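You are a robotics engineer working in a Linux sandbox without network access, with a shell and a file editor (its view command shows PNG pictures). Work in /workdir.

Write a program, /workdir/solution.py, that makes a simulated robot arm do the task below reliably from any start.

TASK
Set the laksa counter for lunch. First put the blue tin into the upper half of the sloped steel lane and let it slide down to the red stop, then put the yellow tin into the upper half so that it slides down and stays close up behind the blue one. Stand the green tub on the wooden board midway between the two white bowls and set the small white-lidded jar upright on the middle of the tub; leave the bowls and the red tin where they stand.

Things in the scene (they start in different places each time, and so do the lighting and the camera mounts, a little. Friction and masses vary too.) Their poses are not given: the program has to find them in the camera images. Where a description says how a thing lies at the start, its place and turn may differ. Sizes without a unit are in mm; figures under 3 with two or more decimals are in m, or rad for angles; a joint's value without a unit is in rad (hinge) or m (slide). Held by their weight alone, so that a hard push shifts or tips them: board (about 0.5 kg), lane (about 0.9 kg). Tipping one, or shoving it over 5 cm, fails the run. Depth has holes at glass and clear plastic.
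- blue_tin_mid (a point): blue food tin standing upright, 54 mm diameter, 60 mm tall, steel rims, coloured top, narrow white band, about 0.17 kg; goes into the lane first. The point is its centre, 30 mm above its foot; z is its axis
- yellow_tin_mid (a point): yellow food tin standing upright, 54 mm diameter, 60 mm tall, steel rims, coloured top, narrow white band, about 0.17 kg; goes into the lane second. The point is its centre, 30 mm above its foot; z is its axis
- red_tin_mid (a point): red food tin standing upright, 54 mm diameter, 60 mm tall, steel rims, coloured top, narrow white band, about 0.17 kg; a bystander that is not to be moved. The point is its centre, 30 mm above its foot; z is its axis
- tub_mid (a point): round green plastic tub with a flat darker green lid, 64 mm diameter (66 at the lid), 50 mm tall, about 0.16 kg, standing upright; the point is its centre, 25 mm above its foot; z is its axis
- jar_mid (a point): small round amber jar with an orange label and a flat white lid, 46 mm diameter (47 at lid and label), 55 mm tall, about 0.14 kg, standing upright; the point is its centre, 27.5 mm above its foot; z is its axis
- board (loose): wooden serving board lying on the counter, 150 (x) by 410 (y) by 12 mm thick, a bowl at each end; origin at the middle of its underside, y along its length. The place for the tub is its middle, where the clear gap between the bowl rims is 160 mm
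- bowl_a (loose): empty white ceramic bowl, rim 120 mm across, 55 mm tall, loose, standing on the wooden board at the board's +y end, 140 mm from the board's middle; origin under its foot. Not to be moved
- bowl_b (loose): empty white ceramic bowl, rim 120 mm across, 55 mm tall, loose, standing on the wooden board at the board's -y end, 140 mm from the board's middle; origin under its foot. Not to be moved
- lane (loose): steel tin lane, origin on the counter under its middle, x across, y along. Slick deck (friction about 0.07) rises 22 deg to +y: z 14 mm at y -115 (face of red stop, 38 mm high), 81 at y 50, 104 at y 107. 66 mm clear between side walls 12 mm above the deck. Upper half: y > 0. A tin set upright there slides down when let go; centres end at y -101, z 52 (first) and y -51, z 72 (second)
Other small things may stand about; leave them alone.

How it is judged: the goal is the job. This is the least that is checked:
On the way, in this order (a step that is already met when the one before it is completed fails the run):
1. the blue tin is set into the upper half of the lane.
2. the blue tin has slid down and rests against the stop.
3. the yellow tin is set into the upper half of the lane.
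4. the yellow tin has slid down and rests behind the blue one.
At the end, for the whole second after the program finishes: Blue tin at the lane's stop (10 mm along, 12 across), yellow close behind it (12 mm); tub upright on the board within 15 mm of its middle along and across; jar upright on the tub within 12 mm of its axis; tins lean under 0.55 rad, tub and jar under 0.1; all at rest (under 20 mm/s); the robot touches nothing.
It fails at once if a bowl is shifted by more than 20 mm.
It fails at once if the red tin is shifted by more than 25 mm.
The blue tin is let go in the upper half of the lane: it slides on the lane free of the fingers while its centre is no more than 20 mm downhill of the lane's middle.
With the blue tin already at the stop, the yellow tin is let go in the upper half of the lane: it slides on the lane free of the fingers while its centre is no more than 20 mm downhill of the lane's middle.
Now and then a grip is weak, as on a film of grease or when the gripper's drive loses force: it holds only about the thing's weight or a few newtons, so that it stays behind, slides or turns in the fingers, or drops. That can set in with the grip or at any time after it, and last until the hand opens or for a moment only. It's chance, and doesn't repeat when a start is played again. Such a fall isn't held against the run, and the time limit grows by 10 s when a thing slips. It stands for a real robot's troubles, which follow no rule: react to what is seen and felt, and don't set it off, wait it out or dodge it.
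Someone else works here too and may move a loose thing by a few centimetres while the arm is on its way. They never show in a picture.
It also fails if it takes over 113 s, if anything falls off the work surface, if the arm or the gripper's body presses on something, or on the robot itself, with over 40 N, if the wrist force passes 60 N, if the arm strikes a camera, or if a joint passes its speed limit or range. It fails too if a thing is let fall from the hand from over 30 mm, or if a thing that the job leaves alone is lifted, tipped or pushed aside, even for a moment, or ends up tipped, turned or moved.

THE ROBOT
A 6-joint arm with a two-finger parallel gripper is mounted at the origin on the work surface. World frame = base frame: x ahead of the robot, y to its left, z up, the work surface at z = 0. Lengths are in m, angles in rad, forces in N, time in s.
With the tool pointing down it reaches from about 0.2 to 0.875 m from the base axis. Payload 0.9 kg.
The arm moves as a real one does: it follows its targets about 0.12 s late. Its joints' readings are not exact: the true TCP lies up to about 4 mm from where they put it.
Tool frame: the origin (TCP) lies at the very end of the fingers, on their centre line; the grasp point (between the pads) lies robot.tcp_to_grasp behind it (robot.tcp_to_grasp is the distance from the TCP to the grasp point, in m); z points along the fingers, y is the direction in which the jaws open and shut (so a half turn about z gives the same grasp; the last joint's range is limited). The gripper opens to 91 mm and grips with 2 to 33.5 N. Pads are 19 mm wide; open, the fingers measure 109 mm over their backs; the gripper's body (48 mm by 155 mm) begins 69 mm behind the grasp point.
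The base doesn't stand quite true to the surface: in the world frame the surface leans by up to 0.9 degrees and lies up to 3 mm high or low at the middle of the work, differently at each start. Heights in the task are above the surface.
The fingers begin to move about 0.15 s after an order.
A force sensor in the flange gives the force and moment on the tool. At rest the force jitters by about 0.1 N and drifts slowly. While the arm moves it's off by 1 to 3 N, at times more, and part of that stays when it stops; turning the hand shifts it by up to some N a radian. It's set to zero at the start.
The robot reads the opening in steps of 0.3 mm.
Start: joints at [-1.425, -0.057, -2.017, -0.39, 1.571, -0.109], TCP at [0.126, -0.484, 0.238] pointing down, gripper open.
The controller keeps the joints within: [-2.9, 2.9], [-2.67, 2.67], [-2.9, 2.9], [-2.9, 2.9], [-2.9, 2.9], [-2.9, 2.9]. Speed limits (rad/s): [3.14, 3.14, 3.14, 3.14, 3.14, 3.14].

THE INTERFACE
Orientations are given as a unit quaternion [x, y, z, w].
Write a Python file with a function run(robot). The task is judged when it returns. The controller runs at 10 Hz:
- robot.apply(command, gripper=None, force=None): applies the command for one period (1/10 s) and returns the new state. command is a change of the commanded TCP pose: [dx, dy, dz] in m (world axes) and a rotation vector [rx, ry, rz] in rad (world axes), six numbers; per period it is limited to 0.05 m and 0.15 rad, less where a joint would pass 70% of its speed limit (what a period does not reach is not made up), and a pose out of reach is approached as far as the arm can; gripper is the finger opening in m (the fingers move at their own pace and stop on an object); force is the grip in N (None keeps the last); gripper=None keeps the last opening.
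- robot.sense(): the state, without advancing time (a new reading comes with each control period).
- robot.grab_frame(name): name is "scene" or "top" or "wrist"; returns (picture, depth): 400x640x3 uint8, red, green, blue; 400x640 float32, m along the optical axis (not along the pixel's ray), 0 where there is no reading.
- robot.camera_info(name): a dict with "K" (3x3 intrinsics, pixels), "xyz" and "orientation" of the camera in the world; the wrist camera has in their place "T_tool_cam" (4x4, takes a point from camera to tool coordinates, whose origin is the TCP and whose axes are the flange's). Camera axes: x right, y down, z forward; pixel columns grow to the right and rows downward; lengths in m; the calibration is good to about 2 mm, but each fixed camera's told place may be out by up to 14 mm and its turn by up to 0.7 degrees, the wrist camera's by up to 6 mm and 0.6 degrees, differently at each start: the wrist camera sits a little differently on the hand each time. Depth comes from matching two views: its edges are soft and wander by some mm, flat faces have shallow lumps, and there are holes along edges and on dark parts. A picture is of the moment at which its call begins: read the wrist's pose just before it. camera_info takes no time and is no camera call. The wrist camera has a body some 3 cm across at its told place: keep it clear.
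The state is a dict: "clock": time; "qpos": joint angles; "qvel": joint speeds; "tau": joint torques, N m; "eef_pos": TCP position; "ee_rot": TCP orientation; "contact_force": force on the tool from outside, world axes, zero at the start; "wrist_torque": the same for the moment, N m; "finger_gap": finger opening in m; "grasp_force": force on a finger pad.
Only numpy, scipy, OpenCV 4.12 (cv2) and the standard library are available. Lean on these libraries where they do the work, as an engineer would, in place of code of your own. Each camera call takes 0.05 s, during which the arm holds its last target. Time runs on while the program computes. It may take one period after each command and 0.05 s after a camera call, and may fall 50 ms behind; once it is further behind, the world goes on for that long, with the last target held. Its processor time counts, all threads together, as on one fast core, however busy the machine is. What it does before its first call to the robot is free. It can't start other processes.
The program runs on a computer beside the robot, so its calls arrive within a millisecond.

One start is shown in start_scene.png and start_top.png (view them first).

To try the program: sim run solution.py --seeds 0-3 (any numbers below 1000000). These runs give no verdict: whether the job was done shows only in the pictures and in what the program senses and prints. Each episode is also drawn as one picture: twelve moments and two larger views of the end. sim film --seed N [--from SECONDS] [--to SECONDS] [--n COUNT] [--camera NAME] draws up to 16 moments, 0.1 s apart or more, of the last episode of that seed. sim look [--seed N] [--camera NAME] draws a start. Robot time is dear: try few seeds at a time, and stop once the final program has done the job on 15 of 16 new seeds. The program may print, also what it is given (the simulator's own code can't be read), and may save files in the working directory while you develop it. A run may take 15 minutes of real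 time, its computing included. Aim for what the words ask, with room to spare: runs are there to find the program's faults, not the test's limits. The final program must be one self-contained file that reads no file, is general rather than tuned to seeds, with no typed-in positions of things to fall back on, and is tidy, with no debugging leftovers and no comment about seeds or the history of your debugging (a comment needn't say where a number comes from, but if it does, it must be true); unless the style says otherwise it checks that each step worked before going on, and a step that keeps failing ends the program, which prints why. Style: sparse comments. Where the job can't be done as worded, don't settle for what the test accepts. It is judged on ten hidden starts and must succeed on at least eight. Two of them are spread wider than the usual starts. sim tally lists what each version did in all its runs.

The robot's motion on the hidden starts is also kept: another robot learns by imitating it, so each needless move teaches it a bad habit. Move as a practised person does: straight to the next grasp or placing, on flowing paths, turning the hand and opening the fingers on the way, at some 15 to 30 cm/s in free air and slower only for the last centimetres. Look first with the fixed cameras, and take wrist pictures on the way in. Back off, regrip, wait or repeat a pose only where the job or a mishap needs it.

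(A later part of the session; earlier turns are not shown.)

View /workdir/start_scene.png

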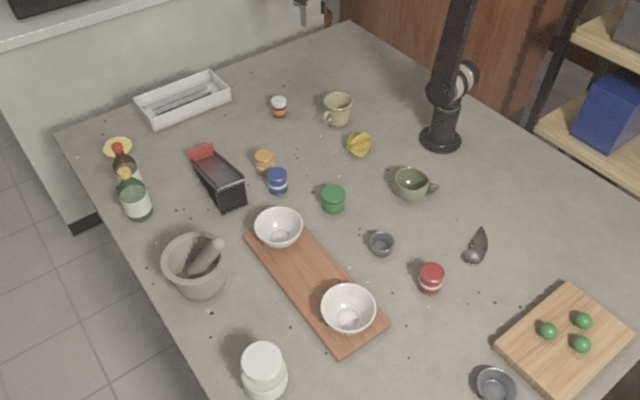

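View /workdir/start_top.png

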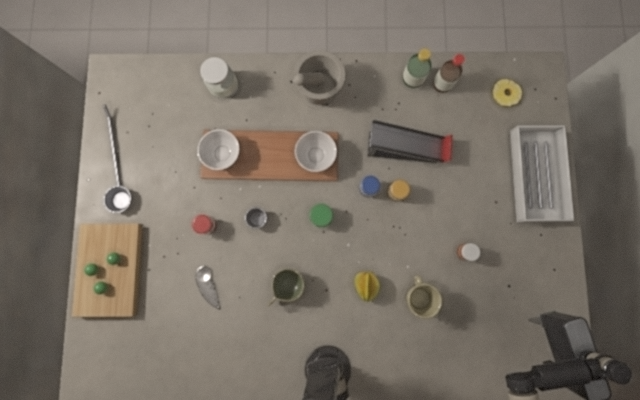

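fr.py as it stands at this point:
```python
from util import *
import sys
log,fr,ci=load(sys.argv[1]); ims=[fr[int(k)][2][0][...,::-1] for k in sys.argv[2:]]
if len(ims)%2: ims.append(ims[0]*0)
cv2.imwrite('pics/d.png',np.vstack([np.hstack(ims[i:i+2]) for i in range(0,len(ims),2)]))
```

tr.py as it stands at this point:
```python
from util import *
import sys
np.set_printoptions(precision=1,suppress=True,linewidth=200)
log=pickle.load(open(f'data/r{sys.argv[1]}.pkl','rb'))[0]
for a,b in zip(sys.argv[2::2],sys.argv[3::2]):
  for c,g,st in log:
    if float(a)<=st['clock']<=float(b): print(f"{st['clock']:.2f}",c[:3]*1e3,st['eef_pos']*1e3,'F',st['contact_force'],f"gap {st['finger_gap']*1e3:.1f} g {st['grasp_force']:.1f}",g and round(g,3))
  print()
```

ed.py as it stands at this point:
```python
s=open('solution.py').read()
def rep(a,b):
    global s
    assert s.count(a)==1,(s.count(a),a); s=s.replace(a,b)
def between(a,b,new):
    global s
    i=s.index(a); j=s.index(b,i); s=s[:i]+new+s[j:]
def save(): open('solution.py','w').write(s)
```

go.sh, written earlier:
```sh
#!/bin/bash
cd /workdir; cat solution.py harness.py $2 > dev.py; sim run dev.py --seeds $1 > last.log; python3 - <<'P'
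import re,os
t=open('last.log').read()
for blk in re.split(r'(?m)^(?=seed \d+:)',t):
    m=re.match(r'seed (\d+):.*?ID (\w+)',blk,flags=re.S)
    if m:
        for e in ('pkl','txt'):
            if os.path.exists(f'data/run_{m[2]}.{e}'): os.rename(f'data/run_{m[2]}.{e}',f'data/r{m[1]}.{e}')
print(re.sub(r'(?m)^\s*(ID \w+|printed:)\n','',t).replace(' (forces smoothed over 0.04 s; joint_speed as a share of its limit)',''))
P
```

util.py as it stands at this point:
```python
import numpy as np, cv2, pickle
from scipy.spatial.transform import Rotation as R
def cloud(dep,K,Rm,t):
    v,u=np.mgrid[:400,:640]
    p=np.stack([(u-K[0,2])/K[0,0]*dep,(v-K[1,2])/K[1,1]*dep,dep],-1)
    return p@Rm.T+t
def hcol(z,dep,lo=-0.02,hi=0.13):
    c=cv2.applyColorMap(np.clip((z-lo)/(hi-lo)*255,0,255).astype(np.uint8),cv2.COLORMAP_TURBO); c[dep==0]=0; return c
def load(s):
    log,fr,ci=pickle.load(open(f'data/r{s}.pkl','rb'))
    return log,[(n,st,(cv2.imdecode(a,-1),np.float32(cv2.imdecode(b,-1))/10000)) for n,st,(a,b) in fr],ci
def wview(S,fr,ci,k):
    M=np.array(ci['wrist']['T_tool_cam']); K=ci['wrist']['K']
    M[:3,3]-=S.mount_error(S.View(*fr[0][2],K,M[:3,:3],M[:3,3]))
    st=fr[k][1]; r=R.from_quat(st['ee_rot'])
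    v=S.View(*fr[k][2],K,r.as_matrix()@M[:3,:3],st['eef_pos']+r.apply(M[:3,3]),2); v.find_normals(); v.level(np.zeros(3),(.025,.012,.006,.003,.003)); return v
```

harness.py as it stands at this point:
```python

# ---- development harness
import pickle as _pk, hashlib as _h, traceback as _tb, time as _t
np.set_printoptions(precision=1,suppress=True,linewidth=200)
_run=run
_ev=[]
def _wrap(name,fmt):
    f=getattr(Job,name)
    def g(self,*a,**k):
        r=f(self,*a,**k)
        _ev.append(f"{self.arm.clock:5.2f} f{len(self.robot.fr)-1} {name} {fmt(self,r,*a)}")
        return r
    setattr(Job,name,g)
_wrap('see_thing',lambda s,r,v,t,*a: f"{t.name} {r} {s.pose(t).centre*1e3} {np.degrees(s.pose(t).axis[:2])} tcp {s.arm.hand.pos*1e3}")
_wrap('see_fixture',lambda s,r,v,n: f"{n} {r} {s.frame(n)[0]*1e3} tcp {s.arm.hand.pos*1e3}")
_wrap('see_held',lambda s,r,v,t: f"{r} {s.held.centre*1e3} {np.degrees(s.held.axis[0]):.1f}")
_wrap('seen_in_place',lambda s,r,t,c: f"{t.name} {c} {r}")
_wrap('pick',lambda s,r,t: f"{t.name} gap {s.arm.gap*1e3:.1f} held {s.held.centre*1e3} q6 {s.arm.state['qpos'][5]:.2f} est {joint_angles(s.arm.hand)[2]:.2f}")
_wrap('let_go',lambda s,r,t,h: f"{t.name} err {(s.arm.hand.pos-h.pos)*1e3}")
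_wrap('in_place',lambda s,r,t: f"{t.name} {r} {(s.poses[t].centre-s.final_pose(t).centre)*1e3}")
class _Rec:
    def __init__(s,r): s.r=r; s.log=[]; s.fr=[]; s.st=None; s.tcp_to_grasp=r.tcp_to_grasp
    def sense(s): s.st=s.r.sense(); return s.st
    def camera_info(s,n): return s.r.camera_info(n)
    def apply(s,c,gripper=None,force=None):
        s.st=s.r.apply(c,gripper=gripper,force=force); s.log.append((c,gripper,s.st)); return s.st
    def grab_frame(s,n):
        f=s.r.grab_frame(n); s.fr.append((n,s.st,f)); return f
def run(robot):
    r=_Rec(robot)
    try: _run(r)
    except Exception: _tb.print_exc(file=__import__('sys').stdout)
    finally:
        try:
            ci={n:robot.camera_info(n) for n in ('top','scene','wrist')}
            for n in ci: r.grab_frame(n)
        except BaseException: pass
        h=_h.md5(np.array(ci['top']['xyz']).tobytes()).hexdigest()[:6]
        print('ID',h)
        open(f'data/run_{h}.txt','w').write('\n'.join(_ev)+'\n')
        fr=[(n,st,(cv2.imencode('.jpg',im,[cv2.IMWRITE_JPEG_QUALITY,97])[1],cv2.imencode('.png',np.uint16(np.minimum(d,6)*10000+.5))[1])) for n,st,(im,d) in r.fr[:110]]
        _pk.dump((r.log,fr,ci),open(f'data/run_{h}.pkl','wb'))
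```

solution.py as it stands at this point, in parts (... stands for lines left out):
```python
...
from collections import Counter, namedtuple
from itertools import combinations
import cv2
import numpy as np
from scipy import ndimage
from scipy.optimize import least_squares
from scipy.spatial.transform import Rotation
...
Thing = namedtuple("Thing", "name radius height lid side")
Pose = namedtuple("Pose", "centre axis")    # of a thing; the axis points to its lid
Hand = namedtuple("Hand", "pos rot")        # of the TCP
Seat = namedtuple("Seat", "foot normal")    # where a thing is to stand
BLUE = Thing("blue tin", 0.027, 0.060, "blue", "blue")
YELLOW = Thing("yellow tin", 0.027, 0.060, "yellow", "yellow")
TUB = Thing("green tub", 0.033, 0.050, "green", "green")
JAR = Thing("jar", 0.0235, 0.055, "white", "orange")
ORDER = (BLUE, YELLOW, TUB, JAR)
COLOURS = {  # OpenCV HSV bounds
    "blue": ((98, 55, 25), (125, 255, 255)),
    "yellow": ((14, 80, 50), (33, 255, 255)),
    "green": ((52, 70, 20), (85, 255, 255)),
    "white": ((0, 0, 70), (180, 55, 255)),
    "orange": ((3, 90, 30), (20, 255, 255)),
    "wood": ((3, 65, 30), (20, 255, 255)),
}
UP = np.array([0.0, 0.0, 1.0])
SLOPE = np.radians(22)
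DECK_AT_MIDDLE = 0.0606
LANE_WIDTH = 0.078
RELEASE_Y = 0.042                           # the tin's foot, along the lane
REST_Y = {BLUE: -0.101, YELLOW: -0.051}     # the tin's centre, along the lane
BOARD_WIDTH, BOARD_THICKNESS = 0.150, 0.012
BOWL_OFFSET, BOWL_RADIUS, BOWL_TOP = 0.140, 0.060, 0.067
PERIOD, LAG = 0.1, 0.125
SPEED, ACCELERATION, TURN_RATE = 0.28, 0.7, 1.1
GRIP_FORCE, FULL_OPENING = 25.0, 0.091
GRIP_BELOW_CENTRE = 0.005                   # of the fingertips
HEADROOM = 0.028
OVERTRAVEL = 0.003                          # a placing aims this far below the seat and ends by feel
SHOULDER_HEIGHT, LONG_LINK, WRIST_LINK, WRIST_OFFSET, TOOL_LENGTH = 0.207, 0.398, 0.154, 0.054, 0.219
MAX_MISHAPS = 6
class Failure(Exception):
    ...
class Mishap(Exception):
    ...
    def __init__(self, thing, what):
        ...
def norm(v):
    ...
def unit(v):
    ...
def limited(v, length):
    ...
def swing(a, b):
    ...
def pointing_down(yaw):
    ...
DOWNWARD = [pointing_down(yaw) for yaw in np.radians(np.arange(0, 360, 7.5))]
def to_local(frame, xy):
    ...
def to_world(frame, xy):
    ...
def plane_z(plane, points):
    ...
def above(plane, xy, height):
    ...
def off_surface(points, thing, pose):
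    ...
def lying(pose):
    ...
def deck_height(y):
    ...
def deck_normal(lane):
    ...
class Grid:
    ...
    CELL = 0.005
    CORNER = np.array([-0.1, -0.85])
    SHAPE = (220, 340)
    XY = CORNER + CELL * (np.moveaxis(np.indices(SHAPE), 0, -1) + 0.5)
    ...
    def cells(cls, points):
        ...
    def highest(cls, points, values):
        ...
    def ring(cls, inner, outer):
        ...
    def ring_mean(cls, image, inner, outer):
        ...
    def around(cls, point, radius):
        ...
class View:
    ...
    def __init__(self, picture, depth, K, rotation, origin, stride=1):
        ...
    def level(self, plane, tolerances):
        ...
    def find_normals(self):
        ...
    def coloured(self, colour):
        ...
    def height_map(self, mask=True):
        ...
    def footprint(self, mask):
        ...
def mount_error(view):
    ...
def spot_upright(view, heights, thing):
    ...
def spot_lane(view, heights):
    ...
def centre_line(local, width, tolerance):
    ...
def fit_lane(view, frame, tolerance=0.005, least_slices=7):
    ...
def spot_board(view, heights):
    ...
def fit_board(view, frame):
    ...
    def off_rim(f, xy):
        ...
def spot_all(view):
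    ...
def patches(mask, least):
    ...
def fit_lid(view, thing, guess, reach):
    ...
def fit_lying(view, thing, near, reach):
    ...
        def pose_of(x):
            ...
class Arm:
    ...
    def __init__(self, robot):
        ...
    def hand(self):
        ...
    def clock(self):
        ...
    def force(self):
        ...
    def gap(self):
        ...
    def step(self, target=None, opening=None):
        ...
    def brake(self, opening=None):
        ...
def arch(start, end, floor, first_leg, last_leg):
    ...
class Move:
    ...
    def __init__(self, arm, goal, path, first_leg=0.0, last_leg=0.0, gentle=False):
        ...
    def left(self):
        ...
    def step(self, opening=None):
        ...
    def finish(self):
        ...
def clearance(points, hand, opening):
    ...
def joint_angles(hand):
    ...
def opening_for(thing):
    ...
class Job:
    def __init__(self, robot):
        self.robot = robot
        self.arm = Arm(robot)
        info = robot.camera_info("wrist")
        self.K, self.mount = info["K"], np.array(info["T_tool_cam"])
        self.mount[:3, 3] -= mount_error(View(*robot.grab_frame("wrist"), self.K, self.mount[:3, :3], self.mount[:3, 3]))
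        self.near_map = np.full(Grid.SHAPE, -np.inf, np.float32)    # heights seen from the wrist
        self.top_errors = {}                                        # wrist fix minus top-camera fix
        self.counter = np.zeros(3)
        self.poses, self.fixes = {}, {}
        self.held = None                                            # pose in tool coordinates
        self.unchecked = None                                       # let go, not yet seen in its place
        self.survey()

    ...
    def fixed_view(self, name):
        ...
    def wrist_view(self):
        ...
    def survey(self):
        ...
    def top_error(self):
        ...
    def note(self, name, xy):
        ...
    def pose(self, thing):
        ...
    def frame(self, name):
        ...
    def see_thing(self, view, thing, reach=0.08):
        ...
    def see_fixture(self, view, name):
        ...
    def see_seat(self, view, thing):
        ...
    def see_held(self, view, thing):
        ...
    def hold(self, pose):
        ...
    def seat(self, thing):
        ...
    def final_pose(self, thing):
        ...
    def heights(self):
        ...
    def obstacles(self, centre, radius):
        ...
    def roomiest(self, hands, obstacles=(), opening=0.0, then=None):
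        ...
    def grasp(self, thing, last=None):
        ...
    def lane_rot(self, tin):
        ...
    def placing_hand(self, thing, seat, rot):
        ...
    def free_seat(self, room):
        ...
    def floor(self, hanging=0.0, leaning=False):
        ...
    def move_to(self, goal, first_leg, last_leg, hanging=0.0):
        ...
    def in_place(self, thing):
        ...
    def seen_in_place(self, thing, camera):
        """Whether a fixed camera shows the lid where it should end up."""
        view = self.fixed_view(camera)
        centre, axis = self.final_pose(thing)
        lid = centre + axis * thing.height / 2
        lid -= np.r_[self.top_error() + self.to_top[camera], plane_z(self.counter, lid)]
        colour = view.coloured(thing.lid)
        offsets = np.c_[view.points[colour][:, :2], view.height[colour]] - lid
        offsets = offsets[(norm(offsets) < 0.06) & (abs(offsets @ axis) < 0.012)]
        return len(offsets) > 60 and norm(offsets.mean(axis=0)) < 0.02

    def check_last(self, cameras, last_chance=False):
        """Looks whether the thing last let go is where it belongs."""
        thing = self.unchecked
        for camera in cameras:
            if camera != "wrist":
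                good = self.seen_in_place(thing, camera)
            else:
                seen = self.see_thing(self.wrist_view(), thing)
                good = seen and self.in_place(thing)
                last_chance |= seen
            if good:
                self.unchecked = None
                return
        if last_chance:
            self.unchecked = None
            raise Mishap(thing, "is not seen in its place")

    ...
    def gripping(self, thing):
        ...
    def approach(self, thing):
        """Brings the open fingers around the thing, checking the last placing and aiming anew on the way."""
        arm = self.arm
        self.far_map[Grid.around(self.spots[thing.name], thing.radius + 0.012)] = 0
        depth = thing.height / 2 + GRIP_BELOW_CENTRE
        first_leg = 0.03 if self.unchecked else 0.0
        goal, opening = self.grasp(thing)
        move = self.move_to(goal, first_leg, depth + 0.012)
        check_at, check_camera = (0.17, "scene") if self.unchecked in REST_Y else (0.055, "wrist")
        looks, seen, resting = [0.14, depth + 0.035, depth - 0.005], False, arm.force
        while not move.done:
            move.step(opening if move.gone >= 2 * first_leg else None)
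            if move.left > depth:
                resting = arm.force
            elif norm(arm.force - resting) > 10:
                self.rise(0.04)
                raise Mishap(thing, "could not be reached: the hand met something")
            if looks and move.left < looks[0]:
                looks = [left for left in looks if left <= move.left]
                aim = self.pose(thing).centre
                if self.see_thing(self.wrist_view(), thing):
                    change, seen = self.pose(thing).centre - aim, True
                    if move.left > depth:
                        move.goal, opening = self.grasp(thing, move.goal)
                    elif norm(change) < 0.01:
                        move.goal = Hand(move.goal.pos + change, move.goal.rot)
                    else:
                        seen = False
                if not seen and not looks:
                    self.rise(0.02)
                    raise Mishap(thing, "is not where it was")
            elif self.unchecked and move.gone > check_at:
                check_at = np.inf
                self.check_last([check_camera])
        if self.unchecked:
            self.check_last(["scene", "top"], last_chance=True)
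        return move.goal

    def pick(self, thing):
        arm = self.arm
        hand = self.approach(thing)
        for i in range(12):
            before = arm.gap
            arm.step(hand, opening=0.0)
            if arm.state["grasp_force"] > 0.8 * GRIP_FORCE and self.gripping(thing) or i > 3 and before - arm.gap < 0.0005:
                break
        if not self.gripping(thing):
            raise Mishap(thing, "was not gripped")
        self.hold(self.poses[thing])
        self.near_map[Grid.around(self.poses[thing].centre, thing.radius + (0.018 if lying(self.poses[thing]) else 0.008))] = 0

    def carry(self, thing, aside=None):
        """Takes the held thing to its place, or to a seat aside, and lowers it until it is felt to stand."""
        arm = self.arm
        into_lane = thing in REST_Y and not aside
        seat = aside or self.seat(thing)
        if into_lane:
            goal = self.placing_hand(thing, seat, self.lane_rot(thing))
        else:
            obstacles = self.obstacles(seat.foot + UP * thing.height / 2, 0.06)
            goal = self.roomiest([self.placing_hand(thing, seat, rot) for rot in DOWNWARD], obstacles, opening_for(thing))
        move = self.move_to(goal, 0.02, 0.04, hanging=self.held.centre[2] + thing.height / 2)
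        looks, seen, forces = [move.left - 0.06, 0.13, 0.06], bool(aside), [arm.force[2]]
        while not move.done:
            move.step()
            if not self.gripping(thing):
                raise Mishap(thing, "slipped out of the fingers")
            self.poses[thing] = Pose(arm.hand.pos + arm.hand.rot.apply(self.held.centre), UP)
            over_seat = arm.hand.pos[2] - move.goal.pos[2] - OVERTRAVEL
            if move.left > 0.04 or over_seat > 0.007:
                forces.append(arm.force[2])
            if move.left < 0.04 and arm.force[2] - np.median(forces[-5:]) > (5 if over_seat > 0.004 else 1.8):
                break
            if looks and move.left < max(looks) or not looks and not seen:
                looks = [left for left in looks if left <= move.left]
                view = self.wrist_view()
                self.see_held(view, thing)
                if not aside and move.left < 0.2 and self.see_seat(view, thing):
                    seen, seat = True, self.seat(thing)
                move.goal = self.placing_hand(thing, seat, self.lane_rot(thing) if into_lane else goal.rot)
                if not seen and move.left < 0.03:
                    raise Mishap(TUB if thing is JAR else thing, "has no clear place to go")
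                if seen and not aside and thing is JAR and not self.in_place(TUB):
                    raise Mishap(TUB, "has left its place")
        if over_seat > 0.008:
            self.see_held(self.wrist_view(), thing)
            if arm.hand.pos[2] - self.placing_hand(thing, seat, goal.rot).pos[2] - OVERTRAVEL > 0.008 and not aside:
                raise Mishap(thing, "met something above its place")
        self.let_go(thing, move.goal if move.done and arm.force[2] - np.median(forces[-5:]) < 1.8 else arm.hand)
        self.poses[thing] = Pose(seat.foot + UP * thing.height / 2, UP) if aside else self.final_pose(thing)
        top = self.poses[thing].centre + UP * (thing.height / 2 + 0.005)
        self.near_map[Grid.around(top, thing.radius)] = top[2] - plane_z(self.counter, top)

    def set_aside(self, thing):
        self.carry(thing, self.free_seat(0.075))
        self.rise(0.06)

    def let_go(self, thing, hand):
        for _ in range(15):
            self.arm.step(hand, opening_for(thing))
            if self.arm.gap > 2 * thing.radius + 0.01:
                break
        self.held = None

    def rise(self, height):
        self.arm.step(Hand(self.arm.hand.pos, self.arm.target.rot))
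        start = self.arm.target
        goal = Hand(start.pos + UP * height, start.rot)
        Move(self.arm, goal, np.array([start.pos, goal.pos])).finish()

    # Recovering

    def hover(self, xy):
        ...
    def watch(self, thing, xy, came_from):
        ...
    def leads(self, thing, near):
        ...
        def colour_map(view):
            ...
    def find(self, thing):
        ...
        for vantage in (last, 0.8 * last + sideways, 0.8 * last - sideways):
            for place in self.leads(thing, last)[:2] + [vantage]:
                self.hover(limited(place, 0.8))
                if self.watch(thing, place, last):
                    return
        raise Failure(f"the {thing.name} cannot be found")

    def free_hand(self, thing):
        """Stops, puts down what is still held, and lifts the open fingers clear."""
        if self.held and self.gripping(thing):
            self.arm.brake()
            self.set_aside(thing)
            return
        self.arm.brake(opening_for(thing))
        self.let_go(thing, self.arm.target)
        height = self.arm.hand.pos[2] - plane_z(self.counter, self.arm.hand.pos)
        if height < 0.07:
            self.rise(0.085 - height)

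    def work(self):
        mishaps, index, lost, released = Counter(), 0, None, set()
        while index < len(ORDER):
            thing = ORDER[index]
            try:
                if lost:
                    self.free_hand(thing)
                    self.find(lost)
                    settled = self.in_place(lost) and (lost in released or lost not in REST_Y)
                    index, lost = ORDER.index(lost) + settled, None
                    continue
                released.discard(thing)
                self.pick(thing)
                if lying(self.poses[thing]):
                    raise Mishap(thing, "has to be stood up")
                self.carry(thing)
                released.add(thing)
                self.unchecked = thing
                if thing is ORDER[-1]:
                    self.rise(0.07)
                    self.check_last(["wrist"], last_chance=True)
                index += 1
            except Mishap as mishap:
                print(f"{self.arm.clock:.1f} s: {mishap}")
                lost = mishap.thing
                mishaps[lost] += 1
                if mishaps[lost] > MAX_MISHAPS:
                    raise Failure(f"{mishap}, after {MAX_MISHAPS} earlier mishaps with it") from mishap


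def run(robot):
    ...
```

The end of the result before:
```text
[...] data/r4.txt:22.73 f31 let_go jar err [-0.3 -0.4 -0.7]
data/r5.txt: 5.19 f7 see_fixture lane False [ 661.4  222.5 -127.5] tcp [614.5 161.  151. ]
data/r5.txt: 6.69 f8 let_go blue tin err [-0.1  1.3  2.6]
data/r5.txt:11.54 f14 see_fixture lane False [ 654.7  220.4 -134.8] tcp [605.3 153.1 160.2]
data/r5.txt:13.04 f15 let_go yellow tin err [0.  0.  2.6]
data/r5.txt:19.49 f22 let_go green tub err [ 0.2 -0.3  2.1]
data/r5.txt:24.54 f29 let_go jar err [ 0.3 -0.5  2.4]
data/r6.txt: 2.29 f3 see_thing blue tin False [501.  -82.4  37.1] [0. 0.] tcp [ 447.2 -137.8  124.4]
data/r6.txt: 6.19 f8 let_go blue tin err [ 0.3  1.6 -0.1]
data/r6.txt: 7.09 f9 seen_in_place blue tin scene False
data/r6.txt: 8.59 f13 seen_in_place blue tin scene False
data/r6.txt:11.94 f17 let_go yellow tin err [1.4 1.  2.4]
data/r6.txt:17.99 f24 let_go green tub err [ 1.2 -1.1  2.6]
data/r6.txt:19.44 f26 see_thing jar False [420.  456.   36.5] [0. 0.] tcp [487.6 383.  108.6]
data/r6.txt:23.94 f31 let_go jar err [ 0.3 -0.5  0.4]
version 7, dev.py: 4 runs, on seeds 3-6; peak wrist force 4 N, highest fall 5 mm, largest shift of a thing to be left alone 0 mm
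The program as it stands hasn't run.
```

```bash
cd /workdir; cat > ends.py <<'E'
from util import *
import sys
ims=[]
for s in sys.argv[1:]:
    log,fr,ci=pickle.load(open(f'data/r{s}.pkl','rb'))
    a,b,c=[cv2.imdecode(f[2][0],-1)[...,::-1] for f in fr[-3:]]
    im=np.hstack([a[70:290,130:530],b[120:340,150:420],cv2.resize(c[:,130:530],(220,220),interpolation=cv2.INTER_AREA)]).copy()
    cv2.putText(im,s,(4,20),0,.7,(0,255,255),2); ims.append(im)
if len(ims)%2: ims.append(ims[0]*0)
cv2.imwrite('pics/ends.png',np.vstack([np.hstack(ims[i:i+2]) for i in range(0,len(ims),2)]))
E
python3 ends.py 3 4 5 6; python3 fr.py 6 9 13; python3 tr.py 4 0 0.8 2 7.2 10.6 11.2; python3 - <<'E'
from util import *
import solution as S
np.set_printoptions(precision=1,suppress=True,linewidth=220)
for s,ks in ((4,(11,13,14)),(6,(9,13,14))):
    log,fr,ci=load(s)
    def fv(k):
        c=ci[fr[k][0]]; v=S.View(*fr[k][2],c['K'],R.from_quat(c['orientation']).as_matrix(),c['xyz']); v.level(np.zeros(3),(.035,.015,.008,.006)); return v
    for k in ks:
        v=fv(k); l=S.spot_all(fv(1 if fr[k][0]=='top' else 2))['lane']; ax=S.deck_normal(l)
        lid=np.r_[S.to_world(l,(0,-.101)),.052]+ax*.03; c=v.coloured('blue'); o=np.c_[v.points[c][:,:2],v.height[c]]-lid; o=o[S.norm(o)<.07]; m=abs(o@ax)<.012
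        print(s,fr[k][0],len(o),o.mean(0)*1e3,m.sum(),o[m].mean(0)*1e3)
E
```

View /workdir/pics/ends.png

```text
0.38 [ 4.4  5.2 -1.6] [ 125.1 -482.3  237.1] F [-1.  -0.1 -0.6] gap 91.1 g 0.0 0.078
0.48 [ 8.8 10.4 -3.2] [ 129.3 -478.2  236.6] F [0.1 0.6 0.2] gap 88.1 g 0.0 0.078
0.58 [13.1 15.7 -4.8] [ 137.9 -468.7  233.8] F [-0.   0.2 -0.2] gap 79.5 g 0.0 0.078
0.68 [17.4 21.  -6.4] [ 150.8 -453.8  229.3] F [-0.3  0.7  0.4] gap 78.2 g 0.0 0.078
0.78 [17.4 21.  -6.4] [ 167.1 -434.6  223.4] F [1.4 0.1 0.3] gap 77.9 g 0.0 0.078

2.08 [17.7 20.8 -6.1] [ 392.9 -162.5  141. ] F [1.  0.4 0.6] gap 77.9 g 0.0 0.078
2.18 [17.7 20.8 -6.1] [ 410.4 -141.8  134.9] F [0.3 0.9 1.1] gap 77.9 g 0.0 0.078
2.28 [17.6 20.7 -6.8] [ 428.1 -121.2  128.8] F [-0.8  0.8  0.8] gap 77.9 g 0.0 0.078
2.43 [17.1 20.1 -9.2] [448.9 -95.9 120.6] F [0.3 0.3 0.3] gap 77.9 g 0.0 0.078
2.53 [ 15.8  18.5 -13.7] [463.6 -80.  112.9] F [-1.3  0.9  0.5] gap 77.9 g 0.0 0.078
2.63 [  8.3   9.8 -15.8] [478.4 -61.3 100.6] F [0.2 0.1 1.6] gap 77.9 g 0.0 0.078
2.78 [ 9.8  0.2 -4.3] [489.5 -47.2  83.7] F [-0.6  0.9  0.3] gap 77.9 g 0.0 0.078
2.88 [  2.2  -0.5 -15.7] [498.2 -46.5  77.9] F [0.4 1.7 1.3] gap 77.9 g 0.0 0.078
2.98 [  0.1  -0.1 -13. ] [502.1 -46.7  65.7] F [ 0.2  1.2 -0.4] gap 77.9 g 0.0 0.078
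3.13 [ 0.8 -0.6 -7.5] [503.9 -48.1  51.4] F [0.  1.9 1.2] gap 77.9 g 0.0 0.078
3.23 [-0.2  0.  -5.2] [504.3 -49.7  44.5] F [ 1.3  0.8 -0.3] gap 77.9 g 0.0 0.078
3.33 [-0.1  0.2 -3.2] [504.  -50.1  38.7] F [1.4 0.8 1. ] gap 77.9 g 0.0 0.078
3.43 [-0.1  0.2 -1.7] [504.  -49.4  34.9] F [2.2 0.1 0.1] gap 77.9 g 0.0 0.078
3.53 [-0.1  0.1  0. ] [503.9 -48.9  32.8] F [1.  1.2 0.5] gap 77.9 g 0.0 0.0
3.63 [-0.  0.  0.] [503.9 -48.9  32.3] F [1.5 0.8 0.2] gap 74.9 g 0.0 0.0
3.73 [-0.   0.1 -0. ] [503.9 -49.   32.2] F [1.2 0.9 0.5] gap 61.7 g 0.0 0.0
3.83 [-0.   0.1 -0.1] [503.8 -49.3  32.1] F [0.7 1.4 1.8] gap 53.5 g 25.0 0.0
3.93 [0. 0. 7.] [503.  -49.1  32.2] F [ 1.3  0.8 -1. ] gap 53.5 g 25.0 None
4.03 [ 0.1  0.1 14. ] [501.  -48.7  36.4] F [ 0.3  1.  -3.7] gap 53.5 g 25.0 None
4.13 [ 0.4  0.  21. ] [500.8 -48.9  48.9] F [ 0.7  0.1 -3.7] gap 53.5 g 25.0 None
4.23 [ 0.3  0.  28. ] [501.4 -48.8  68.5] F [ 0.9  0.2 -3.8] gap 53.5 g 25.0 None
4.38 [ 1.8 -1.7 27.7] [503.2 -47.4  99.6] F [-0.1  1.3 -3.6] gap 53.5 g 25.0 None
4.48 [ 7.5 -8.7 20.4] [505.4 -48.8 121.1] F [-0.4  1.4 -3.9] gap 53.5 g 25.0 None
4.58 [ 13.7 -16.   14.5] [512.7 -57.9 142. ] F [-0.3  2.8 -3.2] gap 53.5 g 25.0 None
4.68 [ 17.3 -20.    8. ] [525.3 -71.8 158.5] F [ 1.   0.6 -2.9] gap 53.5 g 25.0 None
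4.78 [ 18.  -20.9   3.1] [541.5 -90.4 168.6] F [ 0.2 -0.2 -0.1] gap 53.5 g 25.0 None
4.88 [ 18.2 -21.1   0.2] [ 558.8 -110.9  173.1] F [ 0.3  1.6 -1.4] gap 53.5 g 25.0 None
5.03 [ 18.8 -22.2  -3.1] [ 579.6 -137.8  173.8] F [-1.1  2.  -2.5] gap 53.5 g 25.0 None
5.13 [ 15.2 -17.5  -8. ] [ 595.6 -154.2  171.1] F [ 0.2  2.4 -2.3] gap 53.5 g 25.0 None
5.23 [  7.5  -8.9 -12.2] [ 609.4 -173.5  164.1] F [ 0.6 -1.7 -3.5] gap 53.5 g 25.0 None
5.38 [  1.   -0.5 -13.2] [ 619.1 -184.8  150.3] F [-0.7  1.2 -2.2] gap 53.5 g 25.0 None
5.48 [  0.3  -0.  -10. ] [ 622.  -186.3  141. ] F [ 0.7  0.6 -3.4] gap 53.5 g 25.0 None
5.58 [ 0.   0.  -7.7] [ 623.8 -187.1  132.2] F [ 1.   1.6 -2.3] gap 53.5 g 25.0 None
5.68 [-0.2  0.1 -5.8] [ 623.8 -187.   123.8] F [ 0.5  1.4 -2.2] gap 53.5 g 25.0 None
5.78 [-0.1  0.1 -4.3] [ 623.7 -186.9  117.4] F [ 0.1  1.2 -2.7] gap 53.5 g 25.0 None
5.88 [-0.1  0.1 -3.3] [ 623.6 -186.7  112.8] F [-0.4  0.7 -2.2] gap 53.5 g 25.0 None
5.98 [-0.1  0.  -2.4] [ 623.5 -186.6  109.2] F [ 0.3  0.6 -2.4] gap 53.5 g 25.0 None
6.08 [-0.1  0.  -0.7] [ 623.8 -186.8  107.3] F [ 0.1  0.1 -0.7] gap 53.5 g 25.0 None
6.18 [-0.1  0.1 -0.2] [ 624.2 -187.   107.2] F [ 0.2 -0.5  0.6] gap 53.5 g 25.0 0.078
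6.28 [-0.2  0.1 -0.4] [ 624.2 -186.5  106.7] F [-0.3  0.3 -0.6] gap 56.8 g 0.0 0.078
6.38 [-0.1  0.  -0.4] [ 623.8 -185.9  105.5] F [ 0.2 -0.5  0.1] gap 69.6 g 0.0 0.078
6.48 [0. 0. 7.] [ 623.  -185.8  104.8] F [ 0.1 -0.  -0.6] gap 76.9 g 0.0 None
6.58 [ 0.  -0.1 14. ] [ 621.3 -185.   108.1] F [-0.7  1.1 -1.7] gap 77.9 g 0.0 None
6.68 [-2.   0.3 20.1] [ 621.6 -185.2  121.7] F [-0.1  0.7 -1.4] gap 77.9 g 0.0 None
6.78 [-11.1   2.4   9.9] [ 620.1 -184.8  139.9] F [ 0.5  0.7 -1.5] gap 77.9 g 0.0 None
6.88 [-21.7   4.8   1.9] [ 611.1 -183.3  153. ] F [ 2.2  1.5 -0.1] gap 77.9 g 0.0 None
6.98 [-21.5   4.8  -3.8] [ 592.6 -180.   156.7] F [2.8 1.1 0.3] gap 77.9 g 0.0 0.078
7.08 [-18.5   4.3  -5.7] [ 572.1 -175.3  154.4] F [ 0.5  1.2 -1. ] gap 77.9 g 0.0 0.078
7.18 [-18.    4.1  -8.7] [ 552.9 -170.8  148.9] F [1.2 1.7 0.1] gap 77.9 g 0.0 0.078

10.63 [-0.   0.  -3.4] [ 623.  -192.7  113.6] F [-0.3  0.4 -2.5] gap 53.5 g 25.0 None
10.73 [-0.   0.  -2.5] [ 623.  -192.6  110. ] F [-0.2  0.4 -2.2] gap 53.5 g 25.0 None
10.83 [-0.  -0.  -0.9] [ 623.3 -192.8  108. ] F [-0.4 -0.9  1.4] gap 53.5 g 25.0 None
10.93 [ 0.5 -0.2  3.8] [ 623.7 -193.   108. ] F [-0.2  0.5  1.5] gap 53.5 g 25.0 0.078
11.03 [-0.1  0.1 -0.5] [ 623.1 -192.4  107.5] F [ 0.1  1.2 -0.2] gap 56.8 g 0.0 0.078
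11.13 [ 0.  -0.1 -0. ] [ 623.  -192.1  107.4] F [-0.2  1.3 -0.1] gap 69.6 g 0.0 0.078

4 scene 178 [ 16.2  26.1 -22.4] 37 [14.1 14.9 -2.1]
4 scene 186 [ 15.4  24.8 -24.5] 31 [10.6 13.2 -3.4]
4 top 353 [ -1.8   6.3 -14.4] 224 [-0.8 -4.7 -1.9]
6 scene 128 [ 13.   28.6 -20.8] 30 [12.3 21.2 -0.5]
6 scene 126 [ 13.3  31.1 -18.4] 33 [12.5 23.6  0.6]
6 top 212 [-2.   3.2  1.9] 201 [-1.9  2.2  2.4]
```

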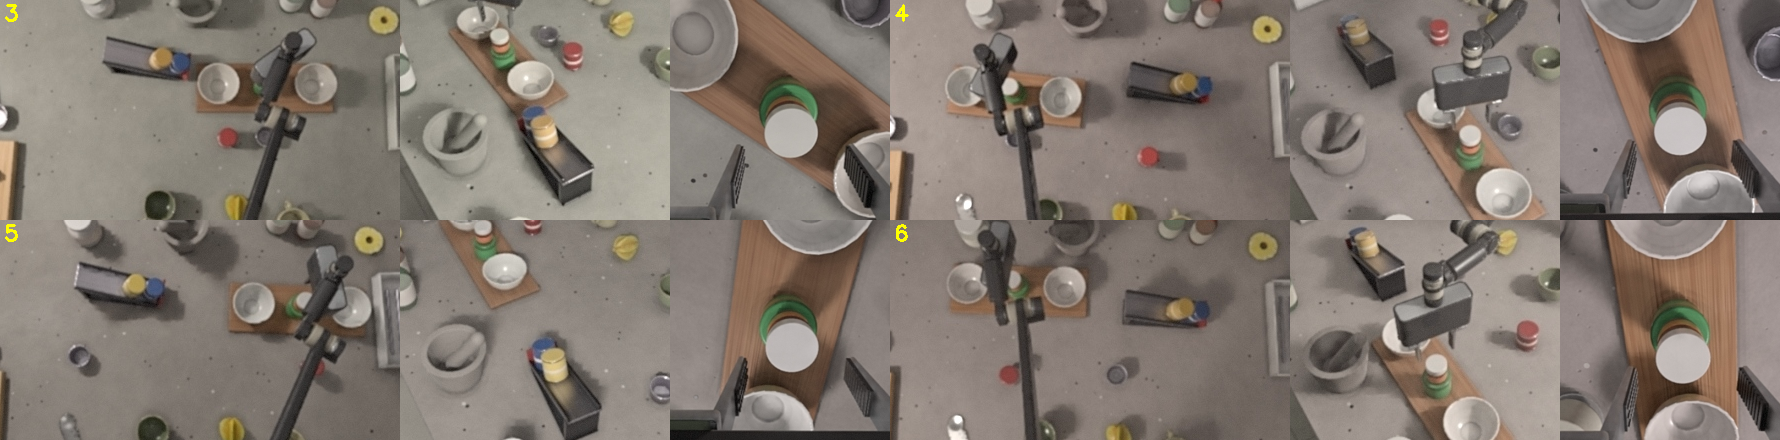

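```bash
cd /workdir; python3 - <<'E'
from ed import *
between('        """Whether a fixed camera shows the lid','    def check_last','''        """Whether a fixed camera shows the thing's colour just where its surface should be."""
        view = self.fixed_view(camera)
        centre, axis = self.final_pose(thing)
        centre = centre - np.r_[self.top_error() + self.to_top[camera], plane_z(self.counter, centre)]
        colour = view.coloured(thing.side)
        points = np.c_[view.points[colour][:, :2], view.height[colour]]
        points = points[(norm(points - centre) < 0.08) & ((points - centre) @ axis > -0.015)]
        return len(points) > 60 and np.mean(abs(off_surface(points, thing, Pose(centre, axis))) < 0.012) > 0.85

''')
rep('''        first_leg = 0.03 if self.unchecked else 0.0
''','''        first_leg, self.astride = 0.03 * self.astride, False
''')
rep('''        self.survey()
''','''        self.released = set()                                       # let go at their proper seats
        self.astride = False                                        # the open fingers stand beside a thing
        self.survey()
''')
rep('''            if looks and move.left < looks[0]:
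''','''            if looks and move.left < (looks[0] if seen else 0.14):
''')
rep('''        self.let_go(thing, move.goal if move.done and arm.force[2] - np.median(forces[-5:]) < 1.8 else arm.hand)
''','''        self.let_go(thing)
        self.astride = True
        if not aside:
            self.released.add(thing)
            self.unchecked = thing
''')
rep('''            if not self.gripping(thing):
                raise Mishap(thing, "slipped''','''            if not self.gripping(thing):
                if move.left < 0.04 and not aside:
                    self.released.add(thing)
                raise Mishap(thing, "slipped''')
rep('''        self.hold(self.poses[thing])
''','''        self.hold(self.poses[thing])
        self.released.discard(thing)
''')
between('    def set_aside','            if self.arm.gap > 2','''    def let_go(self, thing):
        for _ in range(15):
            self.arm.step(opening=opening_for(thing))
''')
rep('''    def rise(self, height):
        self.arm.step(Hand(self.arm.hand.pos, self.arm.target.rot))
''','''    def back_off(self, height):
        self.arm.step(Hand(self.arm.hand.pos, self.arm.target.rot))
        self.rise(height)

    def rise(self, height):
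        self.astride = False
''')
rep("self.rise(0.04)","self.back_off(0.04)"); rep("self.rise(0.02)","self.back_off(0.02)")
between('    def free_hand','            except Mishap','''    def free_hand(self, thing):
        """Stops, puts down what is still held, and lifts the open fingers clear."""
        if self.held and self.gripping(thing):
            self.arm.brake()
            self.carry(thing, aside=self.free_seat(0.075))
        else:
            self.arm.brake(opening_for(thing))
            self.let_go(thing)
        pos = self.arm.target.pos
        lift = self.floor()(pos) - pos[2]
        if lift > 0.012:
            self.rise(lift)

    def work(self):
        mishaps, index, lost = Counter(), 0, None
        while index < len(ORDER):
            thing = ORDER[index]
            try:
                if lost:
                    self.free_hand(thing)
                    self.find(lost)
                    settled = self.in_place(lost) and (lost in self.released or lost not in REST_Y)
                    index, lost = ORDER.index(lost) + settled, None
                    continue
                self.pick(thing)
                if lying(self.poses[thing]):
                    print(f"{self.arm.clock:.1f} s: standing the {thing.name} up")
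                    self.carry(thing, aside=self.free_seat(0.075))
                    continue
                self.carry(thing)
                if thing is ORDER[-1]:
                    self.rise(0.07)
                    self.check_last(["wrist"], last_chance=True)
                index += 1
''')
save()
h=open('harness.py').read().replace('''lambda s,r,t,h: f"{t.name} err {(s.arm.hand.pos-h.pos)*1e3}"''','''lambda s,r,t: f"{t.name} err {(s.arm.hand.pos-s.arm.target.pos)*1e3}"''').replace("class _Rec","""_wrap('watch',lambda s,r,t,*a: f"{t.name} {r} {s.pose(t).centre*1e3} {s.pose(t).axis*100}")
_wrap('leads',lambda s,r,t,*a: f"{t.name} {np.array(r)*1e3}")
class _Rec"""); open('harness.py','w').write(h)
E
./go.sh 7-14 | grep -v drawn; grep -e 'in_place' data/r{7,8,9,10,11,12,13,14}.txt | cut -c6-;  sim tally | tail -2; python3 ends.py 7 8 9 10 11 12 13 14
```

View /workdir/pics/ends.png

```text
seed 7: ran (29.83 s, 0.33 s of it while the program computed)
  peaks: {'wrist_N': 3.02, 'joint_speed': 0.25}
    The counter is set.
seed 8: ran (27.33 s, 0.33 s of it while the program computed)
  peaks: {'wrist_N': 3.45, 'joint_speed': 0.32}; upsets: ['blue_tin was moved 16 mm at 1.9 s']
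    The counter is set.
seed 9: ran (31.3 s, 0.3 s of it while the program computed)
  peaks: {'wrist_N': 4.63, 'joint_speed': 0.3}; upsets: ['blue_tin was moved 22 mm at 2.4 s']
    The counter is set.
seed 10: ran (30.78 s, 0.33 s of it while the program computed)
  peaks: {'wrist_N': 3.0, 'joint_speed': 0.3}
    The counter is set.
seed 11: ran (27.12 s, 0.28 s of it while the program computed)
  peaks: {'wrist_N': 3.77, 'joint_speed': 0.38}
    The counter is set.
seed 12: ran (25.13 s, 0.33 s of it while the program computed)
  peaks: {'wrist_N': 2.95, 'joint_speed': 0.38}
    The counter is set.
seed 13: ran (26.44 s, 0.29 s of it while the program computed)
  peaks: {'wrist_N': 2.71, 'joint_speed': 0.35}; upsets: ['blue_tin was moved 32 mm at 2.9 s']
    The counter is set.
seed 14: ran (27.61 s, 0.31 s of it while the program computed)
  peaks: {'wrist_N': 4.58, 'joint_speed': 0.33}
    The counter is set.
8 run

r7.txt: 8.39 f9 seen_in_place blue tin scene True
r7.txt:15.39 f17 seen_in_place yellow tin scene True
r7.txt:20.49 f23 in_place green tub True [ 0.1  0.8 -0.2]
r7.txt:25.84 f28 in_place green tub True [ 0.3  2.5 -0.5]
r7.txt:26.19 f29 in_place green tub True [-0.4  1.7 -0. ]
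r7.txt:28.14 f30 in_place jar True [0.3 0.9 0.1]
r8.txt: 7.04 f10 seen_in_place blue tin scene True
r8.txt:12.39 f17 seen_in_place yellow tin scene True
r8.txt:17.54 f24 in_place green tub True [ 0.6  1.9 -0.1]
r8.txt:23.79 f31 in_place green tub True [ 0.4  1.8 -0. ]
r8.txt:25.64 f32 in_place jar True [ 0.3 -0.7  0.1]
r9.txt: 8.79 f9 seen_in_place blue tin scene True
r9.txt:17.79 f17 seen_in_place yellow tin scene True
r9.txt:22.99 f23 in_place green tub True [1.2 0.2 0.1]
r9.txt:27.34 f28 in_place green tub True [1.1 1.1 0.4]
r9.txt:27.69 f29 in_place green tub True [1.  0.3 0. ]
r9.txt:29.64 f30 in_place jar True [1.4 0.5 0.1]
r10.txt: 7.40 f9 seen_in_place blue tin scene True
r10.txt:15.05 f16 seen_in_place yellow tin scene True
r10.txt:20.00 f23 in_place green tub True [ 0.3  0.6 -0.4]
r10.txt:27.25 f30 in_place green tub True [ 0.8  1.1 -0. ]
r10.txt:29.10 f31 in_place jar True [ 1.8 -0.8 -0.2]
r11.txt: 6.80 f10 seen_in_place blue tin scene True
r11.txt:15.40 f18 seen_in_place yellow tin scene True
r11.txt:20.40 f24 in_place green tub True [ 0.4 -0.3 -0.1]
r11.txt:23.15 f29 in_place green tub True [-0.4 -0.6 -0.5]
r11.txt:23.50 f30 in_place green tub True [-0.3 -0.6  0. ]
r11.txt:25.45 f31 in_place jar True [-0.3 -0.   0.2]
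r12.txt: 8.24 f10 seen_in_place blue tin scene True
r12.txt:12.64 f16 seen_in_place yellow tin scene True
r12.txt:17.59 f23 in_place green tub True [ 0.6  0.9 -0.3]
r12.txt:21.14 f28 in_place green tub True [1.8 1.  0.7]
r12.txt:21.49 f29 in_place green tub True [1.8 1.  0.7]
r12.txt:23.44 f30 in_place jar True [ 1.   0.3 -0.7]
r13.txt: 8.87 f9 seen_in_place blue tin scene True
r13.txt:13.92 f16 seen_in_place yellow tin scene True
r13.txt:19.27 f23 in_place green tub True [ 0.4 -0.9  0.1]
r13.txt:22.92 f30 in_place green tub True [-0.  -0.6  0.2]
r13.txt:24.77 f31 in_place jar True [-0.2 -2.1  0.1]
r14.txt: 7.93 f10 seen_in_place blue tin scene True
r14.txt:12.63 f16 seen_in_place yellow tin scene True
r14.txt:18.88 f23 in_place green tub True [ 0.6 -0.6 -0.1]
r14.txt:23.63 f28 in_place green tub True [ 0.5  0.4 -0.1]
r14.txt:23.88 f29 in_place green tub True [ 0.9  0.2 -0.1]
r14.txt:25.93 f30 in_place jar True [1.5 0.3 0.1]
version 8, dev.py: 8 runs, on seeds 7-14; peak wrist force 5 N, highest fall 5 mm, largest shift of a thing to be left alone 0 mm
The program as it stands hasn't run.
```

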